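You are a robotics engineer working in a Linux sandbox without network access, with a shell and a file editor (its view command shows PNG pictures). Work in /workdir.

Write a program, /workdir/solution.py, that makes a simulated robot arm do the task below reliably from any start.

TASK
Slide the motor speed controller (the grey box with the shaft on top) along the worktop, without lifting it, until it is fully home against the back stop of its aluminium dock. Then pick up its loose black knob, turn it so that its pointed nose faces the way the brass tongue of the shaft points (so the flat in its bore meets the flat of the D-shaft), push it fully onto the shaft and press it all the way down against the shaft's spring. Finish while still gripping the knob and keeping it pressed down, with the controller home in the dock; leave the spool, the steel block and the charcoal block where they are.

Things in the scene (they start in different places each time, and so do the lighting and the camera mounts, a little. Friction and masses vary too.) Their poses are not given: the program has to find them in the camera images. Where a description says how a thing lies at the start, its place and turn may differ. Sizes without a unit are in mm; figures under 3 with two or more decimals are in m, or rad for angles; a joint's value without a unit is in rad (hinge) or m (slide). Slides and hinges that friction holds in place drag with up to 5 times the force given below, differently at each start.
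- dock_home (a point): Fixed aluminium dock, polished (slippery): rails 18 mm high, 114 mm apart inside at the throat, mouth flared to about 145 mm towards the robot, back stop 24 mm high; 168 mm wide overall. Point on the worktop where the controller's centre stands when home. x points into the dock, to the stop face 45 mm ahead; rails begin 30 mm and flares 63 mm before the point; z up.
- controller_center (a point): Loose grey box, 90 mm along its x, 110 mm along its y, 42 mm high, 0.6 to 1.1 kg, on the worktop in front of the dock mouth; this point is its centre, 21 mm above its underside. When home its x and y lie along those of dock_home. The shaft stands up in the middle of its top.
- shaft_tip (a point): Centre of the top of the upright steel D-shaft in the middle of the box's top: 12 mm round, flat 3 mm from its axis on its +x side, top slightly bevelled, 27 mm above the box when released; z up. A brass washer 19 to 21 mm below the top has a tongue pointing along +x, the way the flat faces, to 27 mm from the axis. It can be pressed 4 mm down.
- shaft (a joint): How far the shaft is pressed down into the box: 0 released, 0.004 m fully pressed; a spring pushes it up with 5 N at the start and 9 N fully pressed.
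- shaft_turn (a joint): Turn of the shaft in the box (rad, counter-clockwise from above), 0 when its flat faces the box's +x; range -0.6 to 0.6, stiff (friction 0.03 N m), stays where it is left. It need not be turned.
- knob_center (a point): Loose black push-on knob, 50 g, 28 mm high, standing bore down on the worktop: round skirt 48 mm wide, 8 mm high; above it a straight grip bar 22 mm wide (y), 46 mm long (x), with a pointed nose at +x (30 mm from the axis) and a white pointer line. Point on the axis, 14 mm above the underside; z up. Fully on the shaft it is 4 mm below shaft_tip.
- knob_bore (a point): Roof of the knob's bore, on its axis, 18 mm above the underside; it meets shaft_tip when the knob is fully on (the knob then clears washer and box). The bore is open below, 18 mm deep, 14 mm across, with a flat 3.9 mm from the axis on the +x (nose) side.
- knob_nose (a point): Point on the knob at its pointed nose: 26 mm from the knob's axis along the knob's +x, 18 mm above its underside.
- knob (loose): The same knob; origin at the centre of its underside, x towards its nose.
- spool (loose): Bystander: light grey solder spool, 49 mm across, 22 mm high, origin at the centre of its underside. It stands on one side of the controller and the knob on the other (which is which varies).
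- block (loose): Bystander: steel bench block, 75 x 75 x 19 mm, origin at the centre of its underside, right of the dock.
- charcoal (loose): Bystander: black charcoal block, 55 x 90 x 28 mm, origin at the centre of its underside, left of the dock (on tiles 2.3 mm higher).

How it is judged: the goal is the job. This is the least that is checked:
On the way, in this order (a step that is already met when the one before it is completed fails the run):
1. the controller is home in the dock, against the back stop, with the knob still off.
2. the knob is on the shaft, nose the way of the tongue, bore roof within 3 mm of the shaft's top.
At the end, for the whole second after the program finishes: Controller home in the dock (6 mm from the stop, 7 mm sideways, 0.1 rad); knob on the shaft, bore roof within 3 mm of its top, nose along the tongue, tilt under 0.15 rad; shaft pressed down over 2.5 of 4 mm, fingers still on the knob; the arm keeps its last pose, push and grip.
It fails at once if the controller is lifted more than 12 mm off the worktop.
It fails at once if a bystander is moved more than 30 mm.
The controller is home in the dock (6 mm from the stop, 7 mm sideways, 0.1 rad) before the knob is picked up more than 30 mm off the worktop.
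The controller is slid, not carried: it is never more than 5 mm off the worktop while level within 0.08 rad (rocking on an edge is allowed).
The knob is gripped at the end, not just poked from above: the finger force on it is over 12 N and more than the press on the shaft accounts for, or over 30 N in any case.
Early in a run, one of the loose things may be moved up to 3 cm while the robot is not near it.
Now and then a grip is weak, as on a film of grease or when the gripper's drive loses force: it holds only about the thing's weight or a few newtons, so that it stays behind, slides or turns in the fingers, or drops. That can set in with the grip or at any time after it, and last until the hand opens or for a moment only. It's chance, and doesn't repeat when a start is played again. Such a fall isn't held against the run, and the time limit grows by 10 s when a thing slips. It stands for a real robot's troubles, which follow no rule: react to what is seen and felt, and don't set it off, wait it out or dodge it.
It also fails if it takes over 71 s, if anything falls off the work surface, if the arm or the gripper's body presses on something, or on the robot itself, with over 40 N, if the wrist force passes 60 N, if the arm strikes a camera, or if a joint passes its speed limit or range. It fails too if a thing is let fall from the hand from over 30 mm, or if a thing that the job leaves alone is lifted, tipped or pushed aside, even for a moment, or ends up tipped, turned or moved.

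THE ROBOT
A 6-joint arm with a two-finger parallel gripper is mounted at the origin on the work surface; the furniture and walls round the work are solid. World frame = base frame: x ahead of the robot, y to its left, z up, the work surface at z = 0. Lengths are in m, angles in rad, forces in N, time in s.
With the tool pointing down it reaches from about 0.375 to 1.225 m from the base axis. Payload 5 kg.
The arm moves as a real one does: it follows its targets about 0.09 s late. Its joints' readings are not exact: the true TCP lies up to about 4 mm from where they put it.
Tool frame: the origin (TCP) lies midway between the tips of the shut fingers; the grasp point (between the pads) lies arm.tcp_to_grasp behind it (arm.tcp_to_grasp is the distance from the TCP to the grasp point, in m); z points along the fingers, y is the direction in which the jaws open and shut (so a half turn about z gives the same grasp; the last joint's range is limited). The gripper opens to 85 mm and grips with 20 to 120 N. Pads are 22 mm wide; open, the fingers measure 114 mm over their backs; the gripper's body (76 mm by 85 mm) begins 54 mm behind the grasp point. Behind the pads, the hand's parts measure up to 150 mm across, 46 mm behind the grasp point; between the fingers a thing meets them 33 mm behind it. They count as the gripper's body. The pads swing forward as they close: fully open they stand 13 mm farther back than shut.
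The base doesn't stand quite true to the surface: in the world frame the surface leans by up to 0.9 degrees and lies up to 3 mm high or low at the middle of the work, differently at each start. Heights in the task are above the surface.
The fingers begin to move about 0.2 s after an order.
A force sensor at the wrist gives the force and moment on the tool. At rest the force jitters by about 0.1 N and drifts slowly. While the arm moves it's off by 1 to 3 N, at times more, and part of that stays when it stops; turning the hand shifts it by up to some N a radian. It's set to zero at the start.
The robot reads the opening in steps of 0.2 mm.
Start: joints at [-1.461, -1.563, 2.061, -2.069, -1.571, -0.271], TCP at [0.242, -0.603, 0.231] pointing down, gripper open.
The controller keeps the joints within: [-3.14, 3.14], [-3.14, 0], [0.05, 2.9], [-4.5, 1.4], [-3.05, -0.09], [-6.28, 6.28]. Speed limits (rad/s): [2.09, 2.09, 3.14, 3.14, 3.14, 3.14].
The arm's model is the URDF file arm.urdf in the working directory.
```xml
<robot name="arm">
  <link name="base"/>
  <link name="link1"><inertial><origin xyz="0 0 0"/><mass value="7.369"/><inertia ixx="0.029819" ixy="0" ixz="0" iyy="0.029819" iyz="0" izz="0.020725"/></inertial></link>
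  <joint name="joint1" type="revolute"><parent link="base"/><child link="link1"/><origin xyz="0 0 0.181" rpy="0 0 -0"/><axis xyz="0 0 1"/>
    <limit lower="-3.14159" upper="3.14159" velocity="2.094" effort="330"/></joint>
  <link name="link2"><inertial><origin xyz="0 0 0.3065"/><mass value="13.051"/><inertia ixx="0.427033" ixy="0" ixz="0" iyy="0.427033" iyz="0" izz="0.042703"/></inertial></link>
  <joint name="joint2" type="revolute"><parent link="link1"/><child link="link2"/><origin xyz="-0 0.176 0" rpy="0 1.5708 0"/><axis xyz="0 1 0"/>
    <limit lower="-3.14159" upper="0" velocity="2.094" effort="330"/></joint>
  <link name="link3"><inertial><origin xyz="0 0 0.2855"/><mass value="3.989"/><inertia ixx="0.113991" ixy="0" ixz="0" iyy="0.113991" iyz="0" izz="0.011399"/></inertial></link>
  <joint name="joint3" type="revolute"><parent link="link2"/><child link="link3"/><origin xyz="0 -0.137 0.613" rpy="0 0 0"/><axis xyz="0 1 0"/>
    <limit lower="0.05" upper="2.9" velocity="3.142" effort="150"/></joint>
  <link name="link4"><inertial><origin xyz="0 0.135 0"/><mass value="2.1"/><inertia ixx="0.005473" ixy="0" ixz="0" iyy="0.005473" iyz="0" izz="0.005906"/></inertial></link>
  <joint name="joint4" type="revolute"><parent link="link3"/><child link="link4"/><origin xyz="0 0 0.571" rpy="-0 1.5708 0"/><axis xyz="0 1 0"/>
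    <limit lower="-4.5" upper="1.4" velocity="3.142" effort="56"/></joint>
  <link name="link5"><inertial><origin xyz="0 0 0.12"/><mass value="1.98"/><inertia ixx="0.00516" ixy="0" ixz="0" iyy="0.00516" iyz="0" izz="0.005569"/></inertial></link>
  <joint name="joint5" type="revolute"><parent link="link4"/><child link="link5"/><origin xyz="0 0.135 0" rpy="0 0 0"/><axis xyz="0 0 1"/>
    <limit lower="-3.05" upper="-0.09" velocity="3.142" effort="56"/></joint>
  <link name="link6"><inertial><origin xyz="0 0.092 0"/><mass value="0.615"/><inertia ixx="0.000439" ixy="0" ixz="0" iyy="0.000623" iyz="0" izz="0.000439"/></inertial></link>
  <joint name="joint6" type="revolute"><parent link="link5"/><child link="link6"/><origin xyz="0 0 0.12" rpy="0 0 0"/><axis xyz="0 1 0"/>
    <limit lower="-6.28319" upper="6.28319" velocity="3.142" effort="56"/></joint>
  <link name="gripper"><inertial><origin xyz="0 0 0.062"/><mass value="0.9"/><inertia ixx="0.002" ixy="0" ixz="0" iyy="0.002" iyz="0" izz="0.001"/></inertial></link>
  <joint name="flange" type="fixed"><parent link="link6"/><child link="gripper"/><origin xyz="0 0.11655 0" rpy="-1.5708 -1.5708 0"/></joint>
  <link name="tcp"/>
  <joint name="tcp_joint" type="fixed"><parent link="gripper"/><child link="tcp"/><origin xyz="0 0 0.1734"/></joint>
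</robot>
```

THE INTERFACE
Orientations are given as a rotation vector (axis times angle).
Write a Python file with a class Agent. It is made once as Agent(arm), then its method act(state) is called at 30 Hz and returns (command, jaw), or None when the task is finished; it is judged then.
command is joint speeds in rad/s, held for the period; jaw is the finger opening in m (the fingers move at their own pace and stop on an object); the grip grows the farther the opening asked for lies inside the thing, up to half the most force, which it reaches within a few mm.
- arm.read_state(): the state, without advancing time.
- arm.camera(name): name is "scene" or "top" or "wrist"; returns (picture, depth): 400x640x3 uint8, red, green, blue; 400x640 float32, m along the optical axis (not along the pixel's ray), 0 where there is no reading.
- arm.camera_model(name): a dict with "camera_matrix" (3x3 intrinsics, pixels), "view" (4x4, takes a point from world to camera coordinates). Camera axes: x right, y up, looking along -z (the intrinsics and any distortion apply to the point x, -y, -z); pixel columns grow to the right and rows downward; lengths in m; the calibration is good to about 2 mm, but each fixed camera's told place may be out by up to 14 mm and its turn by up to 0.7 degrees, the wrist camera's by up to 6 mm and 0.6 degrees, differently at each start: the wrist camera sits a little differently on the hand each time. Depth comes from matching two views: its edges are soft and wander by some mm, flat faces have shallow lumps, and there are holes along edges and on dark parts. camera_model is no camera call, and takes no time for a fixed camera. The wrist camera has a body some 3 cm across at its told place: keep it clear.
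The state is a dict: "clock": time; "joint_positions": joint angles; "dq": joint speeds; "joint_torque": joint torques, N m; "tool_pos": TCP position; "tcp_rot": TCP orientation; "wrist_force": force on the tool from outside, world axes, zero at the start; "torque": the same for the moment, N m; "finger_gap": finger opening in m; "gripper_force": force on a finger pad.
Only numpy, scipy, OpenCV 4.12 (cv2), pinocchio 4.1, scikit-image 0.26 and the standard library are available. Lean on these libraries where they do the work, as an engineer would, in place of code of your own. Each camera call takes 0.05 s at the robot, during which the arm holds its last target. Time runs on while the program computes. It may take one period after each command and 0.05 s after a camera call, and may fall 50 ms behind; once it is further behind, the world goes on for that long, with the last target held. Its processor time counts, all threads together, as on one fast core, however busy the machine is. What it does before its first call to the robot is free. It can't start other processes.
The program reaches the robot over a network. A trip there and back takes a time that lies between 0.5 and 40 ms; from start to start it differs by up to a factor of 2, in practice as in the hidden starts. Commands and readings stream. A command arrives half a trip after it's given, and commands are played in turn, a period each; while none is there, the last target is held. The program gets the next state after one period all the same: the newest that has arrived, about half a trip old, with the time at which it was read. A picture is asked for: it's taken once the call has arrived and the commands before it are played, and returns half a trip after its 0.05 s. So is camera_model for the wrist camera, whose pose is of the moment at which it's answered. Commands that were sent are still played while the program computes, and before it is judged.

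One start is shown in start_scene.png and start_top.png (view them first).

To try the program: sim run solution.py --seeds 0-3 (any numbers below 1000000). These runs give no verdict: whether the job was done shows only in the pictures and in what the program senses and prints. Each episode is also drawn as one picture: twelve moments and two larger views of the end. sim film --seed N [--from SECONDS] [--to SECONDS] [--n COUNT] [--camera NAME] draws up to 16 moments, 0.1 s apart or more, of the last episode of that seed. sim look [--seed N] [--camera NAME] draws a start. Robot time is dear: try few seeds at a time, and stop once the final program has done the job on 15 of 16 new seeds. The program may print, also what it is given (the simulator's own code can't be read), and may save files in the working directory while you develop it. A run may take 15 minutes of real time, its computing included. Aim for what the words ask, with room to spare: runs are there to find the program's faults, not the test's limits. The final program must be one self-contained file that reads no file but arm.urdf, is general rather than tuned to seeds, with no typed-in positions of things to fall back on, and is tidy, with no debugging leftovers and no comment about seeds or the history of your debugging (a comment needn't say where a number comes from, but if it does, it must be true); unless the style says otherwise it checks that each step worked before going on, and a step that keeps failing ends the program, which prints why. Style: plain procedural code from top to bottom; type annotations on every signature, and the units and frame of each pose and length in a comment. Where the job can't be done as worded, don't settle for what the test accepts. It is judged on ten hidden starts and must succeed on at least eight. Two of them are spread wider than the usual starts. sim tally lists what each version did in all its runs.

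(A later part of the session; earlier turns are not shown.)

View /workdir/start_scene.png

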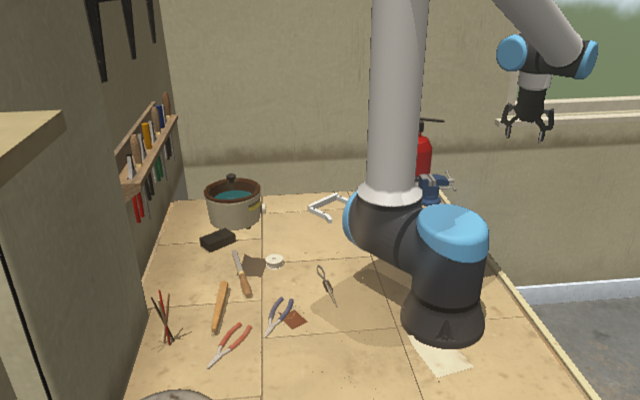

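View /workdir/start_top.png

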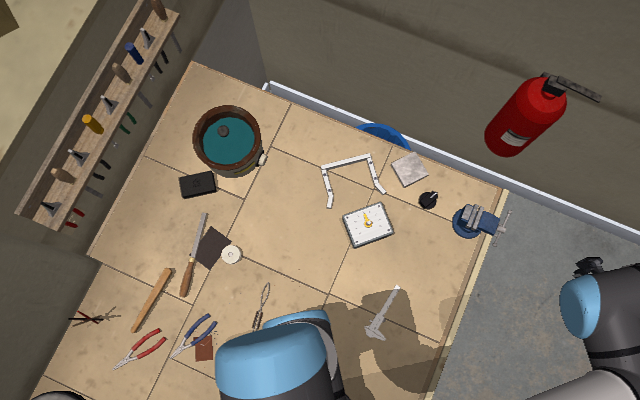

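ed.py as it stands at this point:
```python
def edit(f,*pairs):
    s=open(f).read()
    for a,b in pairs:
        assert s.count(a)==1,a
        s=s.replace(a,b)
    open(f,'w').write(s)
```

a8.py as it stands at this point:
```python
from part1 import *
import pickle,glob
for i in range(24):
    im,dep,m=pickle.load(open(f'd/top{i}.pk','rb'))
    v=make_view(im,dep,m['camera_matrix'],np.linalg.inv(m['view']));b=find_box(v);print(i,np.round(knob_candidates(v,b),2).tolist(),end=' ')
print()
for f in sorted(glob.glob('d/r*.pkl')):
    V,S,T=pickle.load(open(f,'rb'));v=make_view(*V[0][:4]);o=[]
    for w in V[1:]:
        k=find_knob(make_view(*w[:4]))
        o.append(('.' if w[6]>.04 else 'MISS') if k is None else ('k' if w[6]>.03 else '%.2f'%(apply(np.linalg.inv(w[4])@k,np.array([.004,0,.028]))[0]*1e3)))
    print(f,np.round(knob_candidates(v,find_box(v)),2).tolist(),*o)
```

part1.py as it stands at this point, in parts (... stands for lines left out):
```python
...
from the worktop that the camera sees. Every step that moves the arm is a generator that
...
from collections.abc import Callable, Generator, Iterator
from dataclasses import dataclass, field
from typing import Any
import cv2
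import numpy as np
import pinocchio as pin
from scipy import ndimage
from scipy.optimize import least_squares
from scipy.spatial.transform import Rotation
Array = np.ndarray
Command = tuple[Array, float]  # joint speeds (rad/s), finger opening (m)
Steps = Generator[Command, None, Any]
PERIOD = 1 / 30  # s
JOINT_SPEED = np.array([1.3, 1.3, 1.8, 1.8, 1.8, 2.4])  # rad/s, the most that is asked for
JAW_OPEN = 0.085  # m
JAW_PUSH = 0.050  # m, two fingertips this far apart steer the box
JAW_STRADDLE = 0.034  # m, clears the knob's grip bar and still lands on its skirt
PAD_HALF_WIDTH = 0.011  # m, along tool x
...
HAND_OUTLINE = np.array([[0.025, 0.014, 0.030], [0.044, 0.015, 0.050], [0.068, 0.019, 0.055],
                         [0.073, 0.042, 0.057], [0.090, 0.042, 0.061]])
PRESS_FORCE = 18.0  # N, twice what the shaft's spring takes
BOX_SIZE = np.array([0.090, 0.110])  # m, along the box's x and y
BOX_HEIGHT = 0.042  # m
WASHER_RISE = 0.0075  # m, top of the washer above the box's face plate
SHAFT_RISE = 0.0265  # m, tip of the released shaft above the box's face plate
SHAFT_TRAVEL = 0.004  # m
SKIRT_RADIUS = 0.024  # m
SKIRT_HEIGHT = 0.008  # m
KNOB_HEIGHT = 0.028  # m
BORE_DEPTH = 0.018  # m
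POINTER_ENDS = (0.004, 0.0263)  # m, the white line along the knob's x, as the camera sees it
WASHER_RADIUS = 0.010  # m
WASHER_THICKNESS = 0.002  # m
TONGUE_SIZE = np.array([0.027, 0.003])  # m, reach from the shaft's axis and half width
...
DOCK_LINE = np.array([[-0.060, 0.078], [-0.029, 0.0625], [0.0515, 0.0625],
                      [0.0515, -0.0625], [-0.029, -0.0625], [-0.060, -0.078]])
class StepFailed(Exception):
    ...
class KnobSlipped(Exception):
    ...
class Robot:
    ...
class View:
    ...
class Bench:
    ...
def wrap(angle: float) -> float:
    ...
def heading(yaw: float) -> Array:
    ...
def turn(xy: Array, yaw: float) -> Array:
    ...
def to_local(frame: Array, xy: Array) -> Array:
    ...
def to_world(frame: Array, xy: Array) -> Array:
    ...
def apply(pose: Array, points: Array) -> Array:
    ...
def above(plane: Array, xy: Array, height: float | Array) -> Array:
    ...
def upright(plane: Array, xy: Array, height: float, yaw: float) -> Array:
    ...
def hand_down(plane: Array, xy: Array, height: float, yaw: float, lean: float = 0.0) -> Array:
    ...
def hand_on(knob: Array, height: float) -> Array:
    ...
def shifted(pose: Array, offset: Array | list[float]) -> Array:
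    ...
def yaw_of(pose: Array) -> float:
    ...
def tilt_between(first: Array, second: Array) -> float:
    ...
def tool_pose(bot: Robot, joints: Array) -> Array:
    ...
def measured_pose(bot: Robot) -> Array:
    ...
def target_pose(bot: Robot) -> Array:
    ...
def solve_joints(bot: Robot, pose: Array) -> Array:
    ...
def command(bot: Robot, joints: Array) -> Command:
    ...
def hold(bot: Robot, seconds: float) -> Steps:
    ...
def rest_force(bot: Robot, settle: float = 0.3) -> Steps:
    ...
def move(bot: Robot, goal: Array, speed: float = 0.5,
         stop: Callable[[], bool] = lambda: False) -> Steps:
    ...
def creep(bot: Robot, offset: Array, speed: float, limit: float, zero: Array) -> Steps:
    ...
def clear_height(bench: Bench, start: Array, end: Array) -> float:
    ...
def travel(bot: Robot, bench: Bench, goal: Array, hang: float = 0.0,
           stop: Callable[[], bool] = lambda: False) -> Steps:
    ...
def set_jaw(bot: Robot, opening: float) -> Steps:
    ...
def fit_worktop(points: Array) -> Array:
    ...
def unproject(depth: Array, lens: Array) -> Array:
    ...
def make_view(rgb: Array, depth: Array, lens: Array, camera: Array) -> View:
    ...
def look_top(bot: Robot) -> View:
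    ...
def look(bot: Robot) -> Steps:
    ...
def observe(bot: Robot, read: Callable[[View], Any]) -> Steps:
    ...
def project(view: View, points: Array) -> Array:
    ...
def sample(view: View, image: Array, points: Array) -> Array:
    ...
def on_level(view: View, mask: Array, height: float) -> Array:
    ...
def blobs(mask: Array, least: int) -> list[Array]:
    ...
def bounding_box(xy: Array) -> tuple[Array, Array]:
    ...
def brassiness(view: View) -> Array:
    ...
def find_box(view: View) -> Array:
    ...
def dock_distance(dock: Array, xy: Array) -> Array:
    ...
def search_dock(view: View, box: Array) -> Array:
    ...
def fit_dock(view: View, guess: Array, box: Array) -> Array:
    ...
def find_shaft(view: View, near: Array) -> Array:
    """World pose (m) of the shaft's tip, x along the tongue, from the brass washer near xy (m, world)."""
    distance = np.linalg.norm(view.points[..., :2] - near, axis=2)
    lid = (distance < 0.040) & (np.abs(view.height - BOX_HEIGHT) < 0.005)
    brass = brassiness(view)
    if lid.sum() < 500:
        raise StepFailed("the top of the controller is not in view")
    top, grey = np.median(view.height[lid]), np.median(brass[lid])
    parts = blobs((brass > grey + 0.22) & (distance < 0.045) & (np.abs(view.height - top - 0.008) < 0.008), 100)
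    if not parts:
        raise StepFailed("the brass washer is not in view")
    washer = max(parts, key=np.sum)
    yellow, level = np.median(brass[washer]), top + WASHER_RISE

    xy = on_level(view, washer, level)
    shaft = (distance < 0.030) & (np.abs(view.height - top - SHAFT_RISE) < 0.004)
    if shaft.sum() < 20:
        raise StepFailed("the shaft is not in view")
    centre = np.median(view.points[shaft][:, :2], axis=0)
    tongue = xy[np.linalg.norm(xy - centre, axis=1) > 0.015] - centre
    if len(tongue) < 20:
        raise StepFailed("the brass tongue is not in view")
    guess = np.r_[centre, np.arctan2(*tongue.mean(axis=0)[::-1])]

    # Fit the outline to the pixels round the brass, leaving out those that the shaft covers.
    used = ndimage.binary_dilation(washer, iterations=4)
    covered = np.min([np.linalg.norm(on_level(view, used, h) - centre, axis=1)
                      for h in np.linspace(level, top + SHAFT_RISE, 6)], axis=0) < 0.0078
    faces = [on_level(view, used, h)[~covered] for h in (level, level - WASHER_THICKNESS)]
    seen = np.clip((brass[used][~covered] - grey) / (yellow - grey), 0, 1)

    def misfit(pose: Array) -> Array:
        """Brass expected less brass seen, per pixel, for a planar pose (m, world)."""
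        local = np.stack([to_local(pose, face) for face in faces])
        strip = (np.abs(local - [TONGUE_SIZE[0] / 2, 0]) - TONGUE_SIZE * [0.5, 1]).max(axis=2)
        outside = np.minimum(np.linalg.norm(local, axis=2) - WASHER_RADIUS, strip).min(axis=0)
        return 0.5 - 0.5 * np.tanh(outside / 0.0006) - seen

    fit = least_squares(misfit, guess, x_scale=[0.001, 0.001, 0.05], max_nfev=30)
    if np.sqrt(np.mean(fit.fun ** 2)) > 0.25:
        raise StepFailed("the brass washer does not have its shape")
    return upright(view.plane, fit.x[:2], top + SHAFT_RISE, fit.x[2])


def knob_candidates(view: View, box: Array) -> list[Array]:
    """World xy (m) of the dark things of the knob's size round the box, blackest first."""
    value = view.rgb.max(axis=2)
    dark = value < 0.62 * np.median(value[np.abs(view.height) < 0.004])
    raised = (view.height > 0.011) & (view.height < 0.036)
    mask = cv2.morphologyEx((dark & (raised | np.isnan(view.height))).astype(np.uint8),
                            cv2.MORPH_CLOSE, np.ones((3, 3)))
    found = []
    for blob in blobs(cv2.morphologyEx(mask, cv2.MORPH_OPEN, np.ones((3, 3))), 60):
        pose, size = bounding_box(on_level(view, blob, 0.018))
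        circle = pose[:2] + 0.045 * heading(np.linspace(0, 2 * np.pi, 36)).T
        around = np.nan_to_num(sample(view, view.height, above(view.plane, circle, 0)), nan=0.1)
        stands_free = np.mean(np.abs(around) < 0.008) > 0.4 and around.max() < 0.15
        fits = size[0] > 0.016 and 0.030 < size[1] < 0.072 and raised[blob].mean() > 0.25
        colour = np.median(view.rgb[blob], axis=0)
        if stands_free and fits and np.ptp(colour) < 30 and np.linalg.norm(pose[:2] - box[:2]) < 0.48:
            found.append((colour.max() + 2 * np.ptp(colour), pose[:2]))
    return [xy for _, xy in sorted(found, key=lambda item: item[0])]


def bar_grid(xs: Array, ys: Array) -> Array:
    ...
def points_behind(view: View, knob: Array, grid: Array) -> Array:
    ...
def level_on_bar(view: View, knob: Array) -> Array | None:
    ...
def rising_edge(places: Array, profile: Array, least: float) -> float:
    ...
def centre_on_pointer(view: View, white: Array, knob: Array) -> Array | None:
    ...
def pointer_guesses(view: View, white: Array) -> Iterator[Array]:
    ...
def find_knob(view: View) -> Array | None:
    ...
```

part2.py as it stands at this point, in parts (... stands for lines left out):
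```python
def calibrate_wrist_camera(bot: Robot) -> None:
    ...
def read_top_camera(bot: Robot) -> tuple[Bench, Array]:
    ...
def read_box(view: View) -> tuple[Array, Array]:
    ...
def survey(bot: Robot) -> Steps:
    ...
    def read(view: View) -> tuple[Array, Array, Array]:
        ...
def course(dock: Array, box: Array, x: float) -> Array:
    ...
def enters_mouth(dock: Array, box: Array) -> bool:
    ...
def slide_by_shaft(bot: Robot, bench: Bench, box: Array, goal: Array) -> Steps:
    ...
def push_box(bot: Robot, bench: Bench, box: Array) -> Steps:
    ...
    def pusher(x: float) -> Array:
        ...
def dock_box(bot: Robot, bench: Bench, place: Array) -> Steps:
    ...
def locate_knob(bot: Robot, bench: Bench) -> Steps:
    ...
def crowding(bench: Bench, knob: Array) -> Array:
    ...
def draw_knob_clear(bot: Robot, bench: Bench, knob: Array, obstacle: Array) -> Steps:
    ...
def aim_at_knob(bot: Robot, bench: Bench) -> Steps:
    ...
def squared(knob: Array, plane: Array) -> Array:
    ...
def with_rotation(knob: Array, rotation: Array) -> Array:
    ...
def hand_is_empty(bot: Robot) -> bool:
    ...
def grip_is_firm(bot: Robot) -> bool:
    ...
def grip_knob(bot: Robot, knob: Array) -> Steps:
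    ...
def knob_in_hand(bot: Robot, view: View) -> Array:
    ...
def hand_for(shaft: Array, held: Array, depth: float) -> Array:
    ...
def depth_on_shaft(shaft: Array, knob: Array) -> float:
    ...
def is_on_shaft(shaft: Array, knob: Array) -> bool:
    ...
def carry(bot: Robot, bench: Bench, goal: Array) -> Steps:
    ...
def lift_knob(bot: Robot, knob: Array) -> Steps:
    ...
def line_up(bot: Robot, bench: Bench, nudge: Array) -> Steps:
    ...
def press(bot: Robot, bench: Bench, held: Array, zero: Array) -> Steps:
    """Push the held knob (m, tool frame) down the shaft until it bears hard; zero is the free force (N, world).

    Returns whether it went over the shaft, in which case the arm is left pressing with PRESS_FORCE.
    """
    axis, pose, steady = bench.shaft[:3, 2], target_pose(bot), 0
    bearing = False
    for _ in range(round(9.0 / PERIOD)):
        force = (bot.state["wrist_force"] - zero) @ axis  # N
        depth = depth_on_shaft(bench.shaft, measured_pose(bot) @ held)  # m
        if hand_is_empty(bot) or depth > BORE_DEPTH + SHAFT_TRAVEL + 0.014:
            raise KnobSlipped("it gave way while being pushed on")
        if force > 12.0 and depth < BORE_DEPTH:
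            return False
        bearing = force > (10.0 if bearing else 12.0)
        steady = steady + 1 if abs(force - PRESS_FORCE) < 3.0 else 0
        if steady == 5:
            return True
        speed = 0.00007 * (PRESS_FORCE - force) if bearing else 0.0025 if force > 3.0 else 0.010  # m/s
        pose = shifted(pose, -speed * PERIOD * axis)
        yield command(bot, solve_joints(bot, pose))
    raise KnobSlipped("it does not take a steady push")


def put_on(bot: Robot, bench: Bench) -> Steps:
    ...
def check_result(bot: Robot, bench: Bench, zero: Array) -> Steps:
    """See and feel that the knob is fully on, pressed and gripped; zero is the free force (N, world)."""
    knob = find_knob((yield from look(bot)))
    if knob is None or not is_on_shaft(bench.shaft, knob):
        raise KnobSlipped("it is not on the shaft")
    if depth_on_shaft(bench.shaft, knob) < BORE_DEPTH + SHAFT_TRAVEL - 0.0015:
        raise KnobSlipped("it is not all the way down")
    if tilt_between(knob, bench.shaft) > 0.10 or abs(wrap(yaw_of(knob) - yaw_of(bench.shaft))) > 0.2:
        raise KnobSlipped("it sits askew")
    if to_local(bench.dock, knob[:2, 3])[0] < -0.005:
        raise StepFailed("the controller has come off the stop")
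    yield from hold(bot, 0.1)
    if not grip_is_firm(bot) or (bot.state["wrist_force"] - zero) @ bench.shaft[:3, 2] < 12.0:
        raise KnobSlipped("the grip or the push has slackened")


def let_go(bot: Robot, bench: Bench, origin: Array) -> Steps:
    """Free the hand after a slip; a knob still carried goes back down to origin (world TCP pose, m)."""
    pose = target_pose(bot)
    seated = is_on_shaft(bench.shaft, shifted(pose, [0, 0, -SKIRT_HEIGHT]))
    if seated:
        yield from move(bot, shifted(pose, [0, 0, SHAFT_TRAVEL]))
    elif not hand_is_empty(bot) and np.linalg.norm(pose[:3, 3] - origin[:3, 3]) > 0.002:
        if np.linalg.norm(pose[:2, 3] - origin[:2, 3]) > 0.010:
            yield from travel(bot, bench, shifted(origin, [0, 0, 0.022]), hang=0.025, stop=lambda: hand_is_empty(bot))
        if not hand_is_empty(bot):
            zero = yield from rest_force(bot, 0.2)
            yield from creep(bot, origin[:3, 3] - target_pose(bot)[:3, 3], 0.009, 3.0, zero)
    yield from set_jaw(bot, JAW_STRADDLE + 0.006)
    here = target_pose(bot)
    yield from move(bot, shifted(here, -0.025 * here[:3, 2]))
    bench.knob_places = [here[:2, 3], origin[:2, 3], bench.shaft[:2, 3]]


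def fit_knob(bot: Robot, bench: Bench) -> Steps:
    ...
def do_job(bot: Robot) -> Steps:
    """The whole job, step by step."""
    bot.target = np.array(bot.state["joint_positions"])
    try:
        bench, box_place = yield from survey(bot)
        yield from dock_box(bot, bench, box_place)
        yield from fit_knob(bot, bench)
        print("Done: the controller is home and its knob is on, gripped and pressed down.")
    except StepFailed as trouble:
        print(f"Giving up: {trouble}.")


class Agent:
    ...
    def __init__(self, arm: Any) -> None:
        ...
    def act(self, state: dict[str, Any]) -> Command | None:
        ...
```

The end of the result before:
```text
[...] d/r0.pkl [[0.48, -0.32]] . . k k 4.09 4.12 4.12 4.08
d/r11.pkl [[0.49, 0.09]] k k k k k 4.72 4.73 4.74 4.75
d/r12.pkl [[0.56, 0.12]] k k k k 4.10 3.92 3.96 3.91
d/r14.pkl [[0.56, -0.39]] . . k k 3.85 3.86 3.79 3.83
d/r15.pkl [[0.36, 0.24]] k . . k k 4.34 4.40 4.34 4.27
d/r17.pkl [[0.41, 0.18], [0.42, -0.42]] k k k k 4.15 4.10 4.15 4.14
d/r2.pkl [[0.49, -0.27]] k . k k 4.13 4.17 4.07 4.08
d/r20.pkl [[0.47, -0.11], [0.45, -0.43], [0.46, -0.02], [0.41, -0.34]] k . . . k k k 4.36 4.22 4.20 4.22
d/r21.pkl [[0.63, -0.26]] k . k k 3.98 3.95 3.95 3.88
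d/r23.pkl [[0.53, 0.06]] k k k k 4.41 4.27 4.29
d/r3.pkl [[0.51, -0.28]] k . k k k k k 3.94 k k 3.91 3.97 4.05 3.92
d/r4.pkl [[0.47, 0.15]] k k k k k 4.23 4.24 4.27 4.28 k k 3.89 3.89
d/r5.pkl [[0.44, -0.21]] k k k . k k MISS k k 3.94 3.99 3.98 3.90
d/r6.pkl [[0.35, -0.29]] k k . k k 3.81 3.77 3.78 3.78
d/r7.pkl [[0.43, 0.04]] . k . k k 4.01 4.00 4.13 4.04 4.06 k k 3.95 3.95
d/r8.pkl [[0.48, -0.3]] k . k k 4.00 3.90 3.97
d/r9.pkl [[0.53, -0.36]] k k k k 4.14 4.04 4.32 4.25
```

```bash
cd /workdir; python3 - <<'E'
from ed import edit
edit('part1.py',('''        circle = pose[:2] + 0.045 * heading(np.linspace(0, 2 * np.pi, 36)).T
        around = np.nan_to_num(sample(view, view.height, above(view.plane, circle, 0)), nan=0.1)
        stands_free = np.mean(np.abs(around) < 0.008) > 0.4 and around.max() < 0.15
''','''        circle = heading(np.linspace(0, 2 * np.pi, 36)).T
        rim, around = (sample(view, view.height, above(view.plane, pose[:2] + radius * circle, 0.01))
                       for radius in (0.022, 0.045))  # m, heights
        stands_free = np.mean(np.abs(around) < 0.008) > 0.4 and not (rim > 0.038).any() and not (around > 0.15).any()
'''))
E
python3 a8.py | cut -c1-900 | sed 's/\]\] [.k] .*/]]/' | tr '\n' ' '
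cat > a9.py <<'E'
from part1 import *
import pickle,glob
print()
for f in sorted(glob.glob('d/r*.pkl')):
    V,S,T=pickle.load(open(f,'rb'));o=[];near=None
    for w in V[1:]:
        v=make_view(*w[:4])
        try: near=find_box(v)[:2]
        except StepFailed: continue
        try: s=find_shaft(v,near)
        except StepFailed as e: o.append('x');continue
        b=brassiness(v);o.append('%.2f/%.2f'%tuple(np.median(sample(v,b,apply(s,np.array([[x,y,z] for x in np.linspace(.012,.024,7)])))) for y,z in ((0,-.019),(.012,-.0265))))
    print(f,*o)
E
python3 a9.py
```

```text
0 [[0.48, -0.32]] 1 [[0.46, 0.1]] 2 [[0.49, -0.27]] 3 [[0.5, -0.28]] 4 [[0.47, 0.15]] 5 [[0.44, -0.21]] 6 [[0.35, -0.29]] 7 [[0.44, 0.04]] 8 [[0.49, -0.3]] 9 [[0.53, -0.36]] 10 [[0.59, -0.3]] 11 [[0.49, 0.09]] 12 [[0.56, 0.12]] 13 [[0.51, 0.17]] 14 [[0.56, -0.4]] 15 [[0.36, 0.24]] 16 [[0.52, 0.12]] 17 [[0.41, 0.18]] 18 [[0.5, 0.08]] 19 [[0.43, 0.09]] 20 [[0.41, -0.34]] 21 [[0.63, -0.26]] 22 [[0.47, 0.13]] 23 [[0.53, 0.06]]  d/r0.pkl [[0.48, -0.32]] d/r11.pkl [[0.49, 0.09]] d/r12.pkl [[0.56, 0.12]] d/r14.pkl [[0.56, -0.39]] d/r15.pkl [[0.36, 0.24]] d/r17.pkl [[0.41, 0.18]] d/r2.pkl [[0.49, -0.27]] d/r20.pkl [[0.41, -0.34]] d/r21.pkl [[0.63, -0.26]] d/r23.pkl [[0.53, 0.06]] d/r3.pkl [[0.51, -0.28]] d/r4.pkl [[0.47, 0.15]] d/r5.pkl [[0.44, -0.21]] d/r6.pkl [[0.35, -0.29]] d/r7.pkl [[0.43, 0.04]] d/r8.pkl [[0.48, -0.3]] d/r9.pkl [[0.53, -0.36]] 
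d/r0.pkl 0.60/0.03 0.61/0.03 0.60/0.03 x x
d/r11.pkl 0.67/0.04 0.69/0.05 0.68/0.04 0.69/0.04 0.67/0.04
d/r12.pkl 0.64/0.01 0.53/0.01 0.52/0.01 x x
d/r14.pkl 0.47/0.04 0.39/0.03 0.55/0.02 x x
d/r15.pkl 0.57/0.05 0.48/0.01 0.46/0.01 0.47/0.01 x x
d/r17.pkl 0.74/0.06 0.69/0.07 0.71/0.07 x x
d/r2.pkl 0.68/0.03 0.68/0.03 0.68/0.03 x x
d/r20.pkl 0.57/0.05 0.55/0.05 0.54/0.05 x x
d/r21.pkl 0.69/0.05 0.66/0.05 0.68/0.04 0.66/0.04 x x
d/r23.pkl 0.74/0.08 0.70/0.08 0.72/0.08 0.71/0.08 0.72/0.08 x
d/r3.pkl 0.63/0.03 0.64/0.03 0.58/0.03 0.64/0.03 0.64/0.03 0.65/0.04 0.57/0.03 x x
d/r4.pkl 0.54/0.05 0.56/0.00 0.56/0.00 0.58/0.01 x x x x x x
d/r5.pkl 0.70/0.05 0.55/-0.01 0.56/-0.01 0.55/-0.01 x x x 0.70/0.05 x x
d/r6.pkl 0.66/0.01 0.68/0.02 0.66/0.02 0.65/0.01 0.66/0.02
d/r7.pkl 0.67/0.02 0.57/0.02 0.58/0.02 0.59/0.02 x 0.58/0.02 x x x x x
d/r8.pkl 0.74/0.08 0.70/-0.02 0.72/-0.02 x
d/r9.pkl 0.52/0.06 0.47/0.01 0.47/0.01 x x
```

```bash
cd /workdir; python3 - <<'E'
from ed import edit
edit('part1.py',("brass > grey + 0.22","brass > grey + 0.19"))
edit('part2.py',('''        print("Done: the controller is home and its knob is on, gripped and pressed down.")
''','''        print("Done: the controller is home and its knob is on, gripped and pressed down.")
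'''),
('''    if to_local(bench.dock, knob[:2, 3])[0] < -0.005:
''','''    if to_local(bench.dock, knob[:2, 3])[0] < -0.005:
'''),
('''        raise KnobSlipped("the grip or the push has slackened")
''','''        raise KnobSlipped("the grip or the push has slackened")
'''))
s=open('part2.py').read()
a=s[s.index('    yield from hold(bot, 0.1)\n    if not grip_is_firm'):s.index('def let_go')]
edit('part2.py',(a,'''    yield from hold(bot, 0.1)
    push = (bot.state["wrist_force"] - zero) @ bench.shaft[:3, 2]  # N
    if not grip_is_firm(bot) or push < 12.0:
        raise KnobSlipped("the grip or the push has slackened")
    print(f"Done: controller {1000 * off_home:.1f} mm from home, shaft pressed {1000 * pressed:.1f} mm "
          f"with {push:.0f} N, knob gripped with {bot.state['gripper_force']:.0f} N.")


'''),
('''        print("Done: the controller is home and its knob is on, gripped and pressed down.")
''',''),
('''    if depth_on_shaft(bench.shaft, knob) < BORE_DEPTH + SHAFT_TRAVEL - 0.0015:
''','''    pressed = depth_on_shaft(bench.shaft, knob) - BORE_DEPTH  # m
    if pressed < SHAFT_TRAVEL - 0.001:
'''),
('''    if to_local(bench.dock, knob[:2, 3])[0] < -0.005:
        raise StepFailed("the controller has come off the stop")
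''','''    off_home = np.linalg.norm(knob[:2, 3] - bench.dock[:2])  # m
    if off_home > 0.006:
        raise StepFailed("the controller is no longer home")
'''),
('''    if seated:
''','''    if seated:
'''),
('''    seated = is_on_shaft(bench.shaft, shifted(pose, [0, 0, -SKIRT_HEIGHT]))
    if seated:
''','''    if is_on_shaft(bench.shaft, shifted(pose, [0, 0, -SKIRT_HEIGHT])):
'''),
('''    axis, pose, steady = bench.shaft[:3, 2], target_pose(bot), 0
    bearing = False
''','''    axis, pose = bench.shaft[:3, 2], target_pose(bot)  # world
    bearing, steady = False, 0
'''),
('''        speed = 0.00007''','''        # Brisk while free, slow against the spring, and by force once the shaft has bottomed.
        speed = 0.00007'''))
E
cat part1.py part2.py > solution.py; awk 'length>120{print FILENAME": "FNR}' solution.py; wc -l solution.py; sed -n '/getting to know/,$p' solution.py
```

```text
1036 solution.py
# ---------------------------------------------------------------- getting to know the bench

def calibrate_wrist_camera(bot: Robot) -> None:
    """Correct the camera's told place on the hand by where it sees the open finger pads."""
    model = bot.arm.camera_model("wrist")
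    bot.lens = model["camera_matrix"]
    bot.mount = np.linalg.inv(model["view"] @ measured_pose(bot))
    x, y, z = apply(bot.mount, unproject(bot.arm.camera("wrist")[1], bot.lens)).reshape(-1, 3).T  # m, tool frame
    pads = (np.abs(x) < 0.025) & (np.abs(y) < 0.060) & (z > -0.044) & (z < -0.024)
    left, right = y[pads & (y < 0)], y[pads & (y > 0)]
    if min(len(left), len(right)) < 30:
        raise StepFailed("the wrist camera does not see the fingers")
    bot.mount[0, 3] -= np.percentile(x[pads], 90) - PAD_HALF_WIDTH
    bot.mount[1, 3] -= (np.percentile(left, 85) + np.percentile(right, 15)) / 2


def read_top_camera(bot: Robot) -> tuple[Bench, Array]:
    """A rough idea of the bench and the box's planar pose (m, world), in up to three pictures."""
    reason = ""
    for _ in range(3):
        try:
            view = look_top(bot)
            box = find_box(view)
            dock = search_dock(view, box)
        except StepFailed as trouble:
            reason = str(trouble)
            continue
        tall = ndimage.binary_opening((view.height > 0.036) & (view.height < 0.20), np.ones((2, 2)))
        tall &= np.linalg.norm(view.points[..., :2] - box[:2], axis=2) > 0.085
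        clutter = np.c_[view.points[tall][:, :2], view.height[tall]]
        bench = Bench(view.plane, dock, clutter, knob_candidates(view, box))
        if bench.knob_places:
            return bench, box
        reason = "the knob is not in view"
    raise StepFailed(reason)


def read_box(view: View) -> tuple[Array, Array]:
    """The box's planar pose and the world pose of its shaft's tip (m)."""
    box = find_box(view)
    shaft = find_shaft(view, box[:2])
    return np.r_[shaft[:2, 3], box[2]], shaft


def survey(bot: Robot) -> Steps:
    """Find things from above, then from close by. Returns the bench and the box's xy (m, world)."""
    calibrate_wrist_camera(bot)
    bench, box = read_top_camera(bot)
    middle = (box[:2] + bench.dock[:2]) / 2 + 0.015 * heading(bench.dock[2])  # m, world
    yield from travel(bot, bench, hand_down(bench.plane, middle, 0.18, bench.dock[2]))

    def read(view: View) -> tuple[Array, Array, Array]:
        """The worktop's plane and the planar poses (m, world) of the box and the dock."""
        near_box = find_box(view)
        return view.plane, near_box, fit_dock(view, bench.dock, near_box)

    bench.plane, box, dock = yield from observe(bot, read)
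    top_error = dock[:2] - bench.dock[:2]  # m, world
    bench.dock = dock
    bench.clutter[:, :2] += top_error
    bench.knob_places = [xy + top_error for xy in bench.knob_places]
    return bench, box[:2]


# ---------------------------------------------------------------- docking the controller

def course(dock: Array, box: Array, x: float) -> Array:
    """Planar pose (m, world) planned for the box at dock x (m) on its way home from its planar pose."""
    x0, y0 = to_local(dock, box[:2])  # m, dock frame
    lined_up = max(-0.085, x0 + 0.020)  # m, dock x from which the box runs straight
    share = np.clip((lined_up - x) / (lined_up - x0), 0, 1)
    return np.r_[to_world(dock, [x, share * y0]), dock[2] + share * wrap(box[2] - dock[2])]


def enters_mouth(dock: Array, box: Array) -> bool:
    """Whether a push from the box's planar pose (m, world) keeps its front corners inside the flares."""
    x0, y0 = to_local(dock, box[:2])  # m, dock frame
    front = np.array([[0.5, 0.5], [0.5, -0.5]]) * BOX_SIZE  # m, box frame
    corners = np.vstack([to_local(dock, to_world(course(dock, box, x), front)) for x in np.linspace(x0, 0, 50)])
    return abs(y0) < 0.016 and np.abs(corners[corners[:, 0] > -0.068, 1]).max() < 0.066


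def slide_by_shaft(bot: Robot, bench: Bench, box: Array, goal: Array) -> Steps:
    """Pinch the shaft and slide the box from its planar pose to goal xy; returns its new xy (m, world)."""
    bot.jaw = JAW_STRADDLE
    yield from travel(bot, bench, hand_down(bench.plane, box[:2], BOX_HEIGHT + WASHER_RISE + 0.014, box[2]))
    zero = yield from rest_force(bot)
    if (yield from creep(bot, np.array([0, 0, -0.009]), 0.008, 4.0, zero)):
        yield from move(bot, shifted(target_pose(bot), [0, 0, 0.004]))
    yield from set_jaw(bot, 0.008)
    yield from creep(bot, above(bench.plane, goal, 0) - above(bench.plane, box[:2], 0), 0.016, 15.0, zero)
    yield from set_jaw(bot, JAW_STRADDLE)
    return target_pose(bot)[:2, 3]


def push_box(bot: Robot, bench: Bench, box: Array) -> Steps:
    """Push the box from its planar pose into the dock until it is stopped; returns its new xy (m, world)."""

    def pusher(x: float) -> Array:
        """World TCP pose (m) that touches the box's back when its centre is at dock x (m)."""
        pose = course(bench.dock, box, x)
        back = to_world(pose, [-BOX_SIZE[0] / 2 - PAD_HALF_WIDTH, 0])
        return hand_down(bench.plane, back, 0.016, pose[2], lean=0.05)

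    start = to_local(bench.dock, box[:2])[0] - 0.012  # m, dock frame
    yield from travel(bot, bench, pusher(start))
    zero = yield from rest_force(bot)
    x = start
    while x < 0.010 and (zero - bot.state["wrist_force"])[:2] @ heading(bench.dock[2]) < 13.0:
        # The arm is stiff: go slowly wherever the box may meet a flare, the throat or the stop.
        x += PERIOD * (0.005 if x > -0.006 else 0.016 if -0.116 < x < -0.062 else 0.035)
        yield command(bot, solve_joints(bot, pusher(x)))
    yield from move(bot, pusher(x - 0.008))
    return course(bench.dock, box, x)[:2]


def dock_box(bot: Robot, bench: Bench, place: Array) -> Steps:
    """Get the box from near xy (m, world) home against the stop, and see that it is."""
    yaw = bench.dock[2]
    for tries_left in range(5, -1, -1):
        bot.jaw = JAW_PUSH
        yield from travel(bot, bench, hand_down(bench.plane, place - 0.050 * heading(yaw), 0.11, yaw))
        box, bench.shaft = yield from observe(bot, read_box)
        (x, y), skew = to_local(bench.dock, box[:2]), abs(wrap(box[2] - yaw))  # m, dock frame
        if x > -0.003 and abs(y) < 0.005 and skew < 0.07:
            lid = to_world(box, (np.mgrid[-0.5:0.5:15j, -0.5:0.5:15j].reshape(2, -1).T * BOX_SIZE))
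            bench.clutter = np.vstack([bench.clutter, np.c_[lid, np.full(len(lid), BOX_HEIGHT)]])
            return
        if not tries_left:
            break
        if enters_mouth(bench.dock, box):
            place = yield from push_box(bot, bench, box)
        else:
            run_up = to_world(bench.dock, [min(x, -0.130 - 0.05 * skew), 0])  # m, world
            place = yield from slide_by_shaft(bot, bench, box, run_up)
    raise StepFailed("the controller does not go home in the dock")


# ---------------------------------------------------------------- picking up the knob

def locate_knob(bot: Robot, bench: Bench) -> Steps:
    """Look over the places where the knob may be and return its world pose (m)."""
    bot.jaw = JAW_OPEN
    for height, yaw in ((0.11, bench.dock[2]), (0.17, bench.dock[2] + 1.0)):
        for place in bench.knob_places[:3]:
            xy = place - 0.035 * heading(yaw)  # m, world
            yield from travel(bot, bench, hand_down(bench.plane, xy, max(height, clear_height(bench, xy, xy)), yaw))
            for _ in range(2):
                knob = find_knob((yield from look(bot)))
                if knob is not None:
                    bench.knob_places = [knob[:2, 3]]
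                    return knob
    raise StepFailed("no upright knob is in view")


def crowding(bench: Bench, knob: Array) -> Array:
    """World xy (m) of the clutter that the hand would brush in gripping a knob at a world pose."""
    local = np.abs(to_local(np.r_[knob[:2, 3], yaw_of(knob)], bench.clutter[:, :2]))
    behind = bench.clutter[:, 2] - SKIRT_HEIGHT - knob[2, 3] + above(bench.plane, knob[:2, 3], 0)[2]  # m
    reach = np.c_[np.interp(behind, *HAND_OUTLINE[:, [0, 1]].T), np.interp(behind, *HAND_OUTLINE[:, [0, 2]].T)]
    return bench.clutter[(local < reach + 0.005).all(axis=1) & (behind > 0), :2]


def draw_knob_clear(bot: Robot, bench: Bench, knob: Array, obstacle: Array) -> Steps:
    """Hold a knob (world pose) end to end, the hand's thin way, and slide it from an obstacle (xy, m, world)."""
    across = pin.exp3(np.array([0, 0, np.copysign(np.pi / 2, wrap(yaw_of(knob) - yaw_of(target_pose(bot))))]))
    over = shifted(hand_on(knob, 0.040), 0.0035 * knob[:3, 0])  # halfway between the tail and the nose
    over[:3, :3] = over[:3, :3] @ across
    away = (knob[:2, 3] - obstacle) / np.linalg.norm(knob[:2, 3] - obstacle)
    bot.jaw = 0.066
    yield from travel(bot, bench, over)
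    zero = yield from rest_force(bot)
    if not (yield from creep(bot, -0.026 * knob[:3, 2], 0.012, 4.0, zero)):
        yield from set_jaw(bot, 0.049)
        yield from creep(bot, np.r_[0.03 * away, 0.001], 0.02, 4.0, (yield from rest_force(bot, 0)))
        yield from set_jaw(bot, 0.066)
    yield from move(bot, shifted(target_pose(bot), [0, 0, 0.08]))
    bench.knob_places = [target_pose(bot)[:2, 3]]


def aim_at_knob(bot: Robot, bench: Bench) -> Steps:
    """Bring the parted fingers just over the knob and return its world pose (m) as seen from there."""
    for _ in range(3):
        knob = squared((yield from locate_knob(bot, bench)), bench.plane)
        obstacle = crowding(bench, knob)
        if len(obstacle):
            yield from draw_knob_clear(bot, bench, knob, obstacle.mean(axis=0))
            continue
        bot.jaw = JAW_STRADDLE
        yield from travel(bot, bench, hand_on(knob, 0.045))
        view = yield from look(bot)
        closer = find_knob(view)
        if closer is not None and np.linalg.norm(closer[:3, 3] - knob[:3, 3]) < 0.006:
            return squared(closer, view.plane)
    raise StepFailed("the hand cannot get at the knob")


def squared(knob: Array, plane: Array) -> Array:
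    """A knob's world pose (m), set square to the worktop unless it clearly leans."""
    square = upright(plane, knob[:2, 3], 0, yaw_of(knob))
    return with_rotation(knob, square[:3, :3]) if tilt_between(knob, square) < 0.04 else knob


def with_rotation(knob: Array, rotation: Array) -> Array:
    """A knob's pose (m) given another rotation about the start of its white line, which is best known."""
    pivot = np.array([POINTER_ENDS[0], 0, KNOB_HEIGHT])  # m, knob frame
    pose = np.eye(4)
    pose[:3, :3] = rotation
    pose[:3, 3] = apply(knob, pivot) - rotation @ pivot
    return pose


def hand_is_empty(bot: Robot) -> bool:
    """Whether the fingers have shut farther than the knob's grip bar allows."""
    return bot.state["finger_gap"] < 0.016


def grip_is_firm(bot: Robot) -> bool:
    """Whether the pads lie flat on the grip bar and press on it with full force."""
    return 0.018 < bot.state["finger_gap"] < 0.024 and bot.state["gripper_force"] > 40.0


def grip_knob(bot: Robot, knob: Array) -> Steps:
    """Feel for the skirt of the knob at a world pose (m) and grip the bar just above it."""
    yield from move(bot, hand_on(knob, SKIRT_HEIGHT + 0.007), 0.08)
    zero = yield from rest_force(bot, 0.2)
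    yield from creep(bot, -0.016 * knob[:3, 2], 0.007, 3.0, zero)
    yield from move(bot, shifted(target_pose(bot), 0.0022 * knob[:3, 2]))
    yield from set_jaw(bot, 0.0)
    if not grip_is_firm(bot):
        raise KnobSlipped("the fingers did not close firmly on it")


def knob_in_hand(bot: Robot, view: View) -> Array:
    """Pose (m, tool frame) of the held knob, which must still sit straight between the pads."""
    knob = find_knob(view)
    if knob is None or hand_is_empty(bot):
        raise KnobSlipped("it is not to be seen in the fingers")
    held = np.linalg.inv(measured_pose(bot)) @ knob
    yaw, pitch, roll = Rotation.from_matrix(held[:3, :3] * [1, -1, -1]).as_euler("ZYX")
    if abs(pitch) > 0.2 or abs(roll) > 0.1 or abs(held[0, 3]) > 0.012 or held[2, 3] > 0.018:
        raise KnobSlipped("it has shifted in the fingers")
    # The pads set the roll better than the camera can read it off the narrow bar.
    return with_rotation(held, Rotation.from_euler("ZYX", [yaw, pitch, np.pi]).as_matrix())


# ---------------------------------------------------------------- fitting the knob

def hand_for(shaft: Array, held: Array, depth: float) -> Array:
    """World TCP pose with the held knob (m, tool frame) a depth (m) down over the shaft's tip (world)."""
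    return shifted(shaft, -depth * shaft[:3, 2]) @ np.linalg.inv(held)


def depth_on_shaft(shaft: Array, knob: Array) -> float:
    """How far (m) the knob's underside is below the released tip; both are world poses."""
    return float((shaft[:3, 3] - knob[:3, 3]) @ shaft[:3, 2])


def is_on_shaft(shaft: Array, knob: Array) -> bool:
    """Whether the shaft (world pose of its tip, m) is inside the bore of the knob (world pose)."""
    return np.linalg.norm(knob[:2, 3] - shaft[:2, 3]) < 0.008 and depth_on_shaft(shaft, knob) > 0.008


def carry(bot: Robot, bench: Bench, goal: Array) -> Steps:
    """Travel to a world TCP pose (m) with the knob, stopping at once if it leaves the fingers."""
    if (yield from travel(bot, bench, goal, hang=0.012, stop=lambda: hand_is_empty(bot))):
        raise KnobSlipped("it slid out of the fingers")


def lift_knob(bot: Robot, knob: Array) -> Steps:
    """Raise the gripped knob a little from its world pose (m) and see that it comes along straight."""
    yield from move(bot, shifted(target_pose(bot), 0.012 * knob[:3, 2]))
    knob_in_hand(bot, (yield from look(bot)))


def line_up(bot: Robot, bench: Bench, nudge: Array) -> Steps:
    """Hold the knob just over the shaft, off by a nudge (m, world). Returns its pose in the tool frame.

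    Knob and shaft are measured close together in one picture, so the errors of camera and arm cancel.
    """
    yaw = yaw_of(bench.shaft)
    short = bench.shaft[:2, 3] - 0.040 * heading(yaw)  # m, world; the knob leaves the washer in view
    yield from carry(bot, bench, hand_down(bench.plane, short, BOX_HEIGHT + SHAFT_RISE + 0.024, yaw))
    held, bench.shaft = yield from observe(
        bot, lambda view: (knob_in_hand(bot, view), find_shaft(view, bench.shaft[:2, 3])))
    yield from move(bot, shifted(hand_for(bench.shaft, held, -0.005), nudge))
    held = knob_in_hand(bot, (yield from look(bot)))
    yield from move(bot, shifted(hand_for(bench.shaft, held, -0.004), nudge))
    return held


def press(bot: Robot, bench: Bench, held: Array, zero: Array) -> Steps:
    """Push the held knob (m, tool frame) down the shaft until it bears hard; zero is the free force (N, world).

    Returns whether it went over the shaft, in which case the arm is left pressing with PRESS_FORCE.
    """
    axis, pose = bench.shaft[:3, 2], target_pose(bot)  # world
    bearing, steady = False, 0
    for _ in range(round(9.0 / PERIOD)):
        force = (bot.state["wrist_force"] - zero) @ axis  # N
        depth = depth_on_shaft(bench.shaft, measured_pose(bot) @ held)  # m
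        if hand_is_empty(bot) or depth > BORE_DEPTH + SHAFT_TRAVEL + 0.014:
            raise KnobSlipped("it gave way while being pushed on")
        if force > 12.0 and depth < BORE_DEPTH:
            return False
        bearing = force > (10.0 if bearing else 12.0)
        steady = steady + 1 if abs(force - PRESS_FORCE) < 3.0 else 0
        if steady == 5:
            return True
        # Brisk while free, slow against the spring, and by force once the shaft has bottomed.
        speed = 0.00007 * (PRESS_FORCE - force) if bearing else 0.0025 if force > 3.0 else 0.010  # m/s
        pose = shifted(pose, -speed * PERIOD * axis)
        yield command(bot, solve_joints(bot, pose))
    raise KnobSlipped("it does not take a steady push")


def put_on(bot: Robot, bench: Bench) -> Steps:
    """Get the held knob onto the shaft and press it. Returns the free wrist force (N, world)."""
    for nudge in ([0, 0], [0, 0], [0.0012, 0], [-0.0012, 0], [0, 0.0012], [0, -0.0012]):  # m, shaft frame
        held = yield from line_up(bot, bench, bench.shaft[:3, :2] @ nudge)
        zero = yield from rest_force(bot, 0.2)
        if (yield from press(bot, bench, held, zero)):
            return zero
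        print("The bore missed the shaft; lining up again.")
    raise StepFailed("the knob does not go onto the shaft")


def check_result(bot: Robot, bench: Bench, zero: Array) -> Steps:
    """See and feel that the knob is fully on, pressed and gripped; zero is the free force (N, world)."""
    knob = find_knob((yield from look(bot)))
    if knob is None or not is_on_shaft(bench.shaft, knob):
        raise KnobSlipped("it is not on the shaft")
    pressed = depth_on_shaft(bench.shaft, knob) - BORE_DEPTH  # m
    if pressed < SHAFT_TRAVEL - 0.001:
        raise KnobSlipped("it is not all the way down")
    if tilt_between(knob, bench.shaft) > 0.10 or abs(wrap(yaw_of(knob) - yaw_of(bench.shaft))) > 0.2:
        raise KnobSlipped("it sits askew")
    off_home = np.linalg.norm(knob[:2, 3] - bench.dock[:2])  # m
    if off_home > 0.006:
        raise StepFailed("the controller is no longer home")
    yield from hold(bot, 0.1)
    push = (bot.state["wrist_force"] - zero) @ bench.shaft[:3, 2]  # N
    if not grip_is_firm(bot) or push < 12.0:
        raise KnobSlipped("the grip or the push has slackened")
    print(f"Done: controller {1000 * off_home:.1f} mm from home, shaft pressed {1000 * pressed:.1f} mm "
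          f"with {push:.0f} N, knob gripped with {bot.state['gripper_force']:.0f} N.")


def let_go(bot: Robot, bench: Bench, origin: Array) -> Steps:
    """Free the hand after a slip; a knob still carried goes back down to origin (world TCP pose, m)."""
    pose = target_pose(bot)
    if is_on_shaft(bench.shaft, shifted(pose, [0, 0, -SKIRT_HEIGHT])):
        yield from move(bot, shifted(pose, [0, 0, SHAFT_TRAVEL]))
    elif not hand_is_empty(bot) and np.linalg.norm(pose[:3, 3] - origin[:3, 3]) > 0.002:
        if np.linalg.norm(pose[:2, 3] - origin[:2, 3]) > 0.010:
            yield from travel(bot, bench, shifted(origin, [0, 0, 0.022]), hang=0.025, stop=lambda: hand_is_empty(bot))
        if not hand_is_empty(bot):
            zero = yield from rest_force(bot, 0.2)
            yield from creep(bot, origin[:3, 3] - target_pose(bot)[:3, 3], 0.009, 3.0, zero)
    yield from set_jaw(bot, JAW_STRADDLE + 0.006)
    here = target_pose(bot)
    yield from move(bot, shifted(here, -0.025 * here[:3, 2]))
    bench.knob_places = [here[:2, 3], origin[:2, 3], bench.shaft[:2, 3]]


def fit_knob(bot: Robot, bench: Bench) -> Steps:
    """Pick the knob up, put it on the shaft and press it, taking a fresh grip after each slip."""
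    for _ in range(5):
        knob = yield from aim_at_knob(bot, bench)
        origin = hand_on(knob, SKIRT_HEIGHT)  # m, world TCP pose
        try:
            yield from grip_knob(bot, knob)
            origin = target_pose(bot)
            if is_on_shaft(bench.shaft, knob):
                held = knob_in_hand(bot, (yield from look(bot)))
                zero = yield from rest_force(bot, 0)
                yield from press(bot, bench, held, zero)
            else:
                yield from lift_knob(bot, knob)
                zero = yield from put_on(bot, bench)
            yield from check_result(bot, bench, zero)
            return
        except KnobSlipped as trouble:
            print(f"Taking a fresh grip on the knob: {trouble}.")
            yield from let_go(bot, bench, origin)
    raise StepFailed("the knob keeps slipping")


# ---------------------------------------------------------------- the job

def do_job(bot: Robot) -> Steps:
    """The whole job, step by step."""
    bot.target = np.array(bot.state["joint_positions"])
    try:
        bench, box_place = yield from survey(bot)
        yield from dock_box(bot, bench, box_place)
        yield from fit_knob(bot, bench)
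    except StepFailed as trouble:
        print(f"Giving up: {trouble}.")


class Agent:
    """Plays the job one control period at a time."""

    def __init__(self, arm: Any) -> None:
        """Load the arm's model."""
        model = pin.buildModelFromUrdf("arm.urdf")
        self.bot = Robot(arm, model, model.createData())
        self.steps = do_job(self.bot)

    def act(self, state: dict[str, Any]) -> Command | None:
        """The next command, or None when the job is over."""
        self.bot.state = state
        return next(self.steps, None)
```

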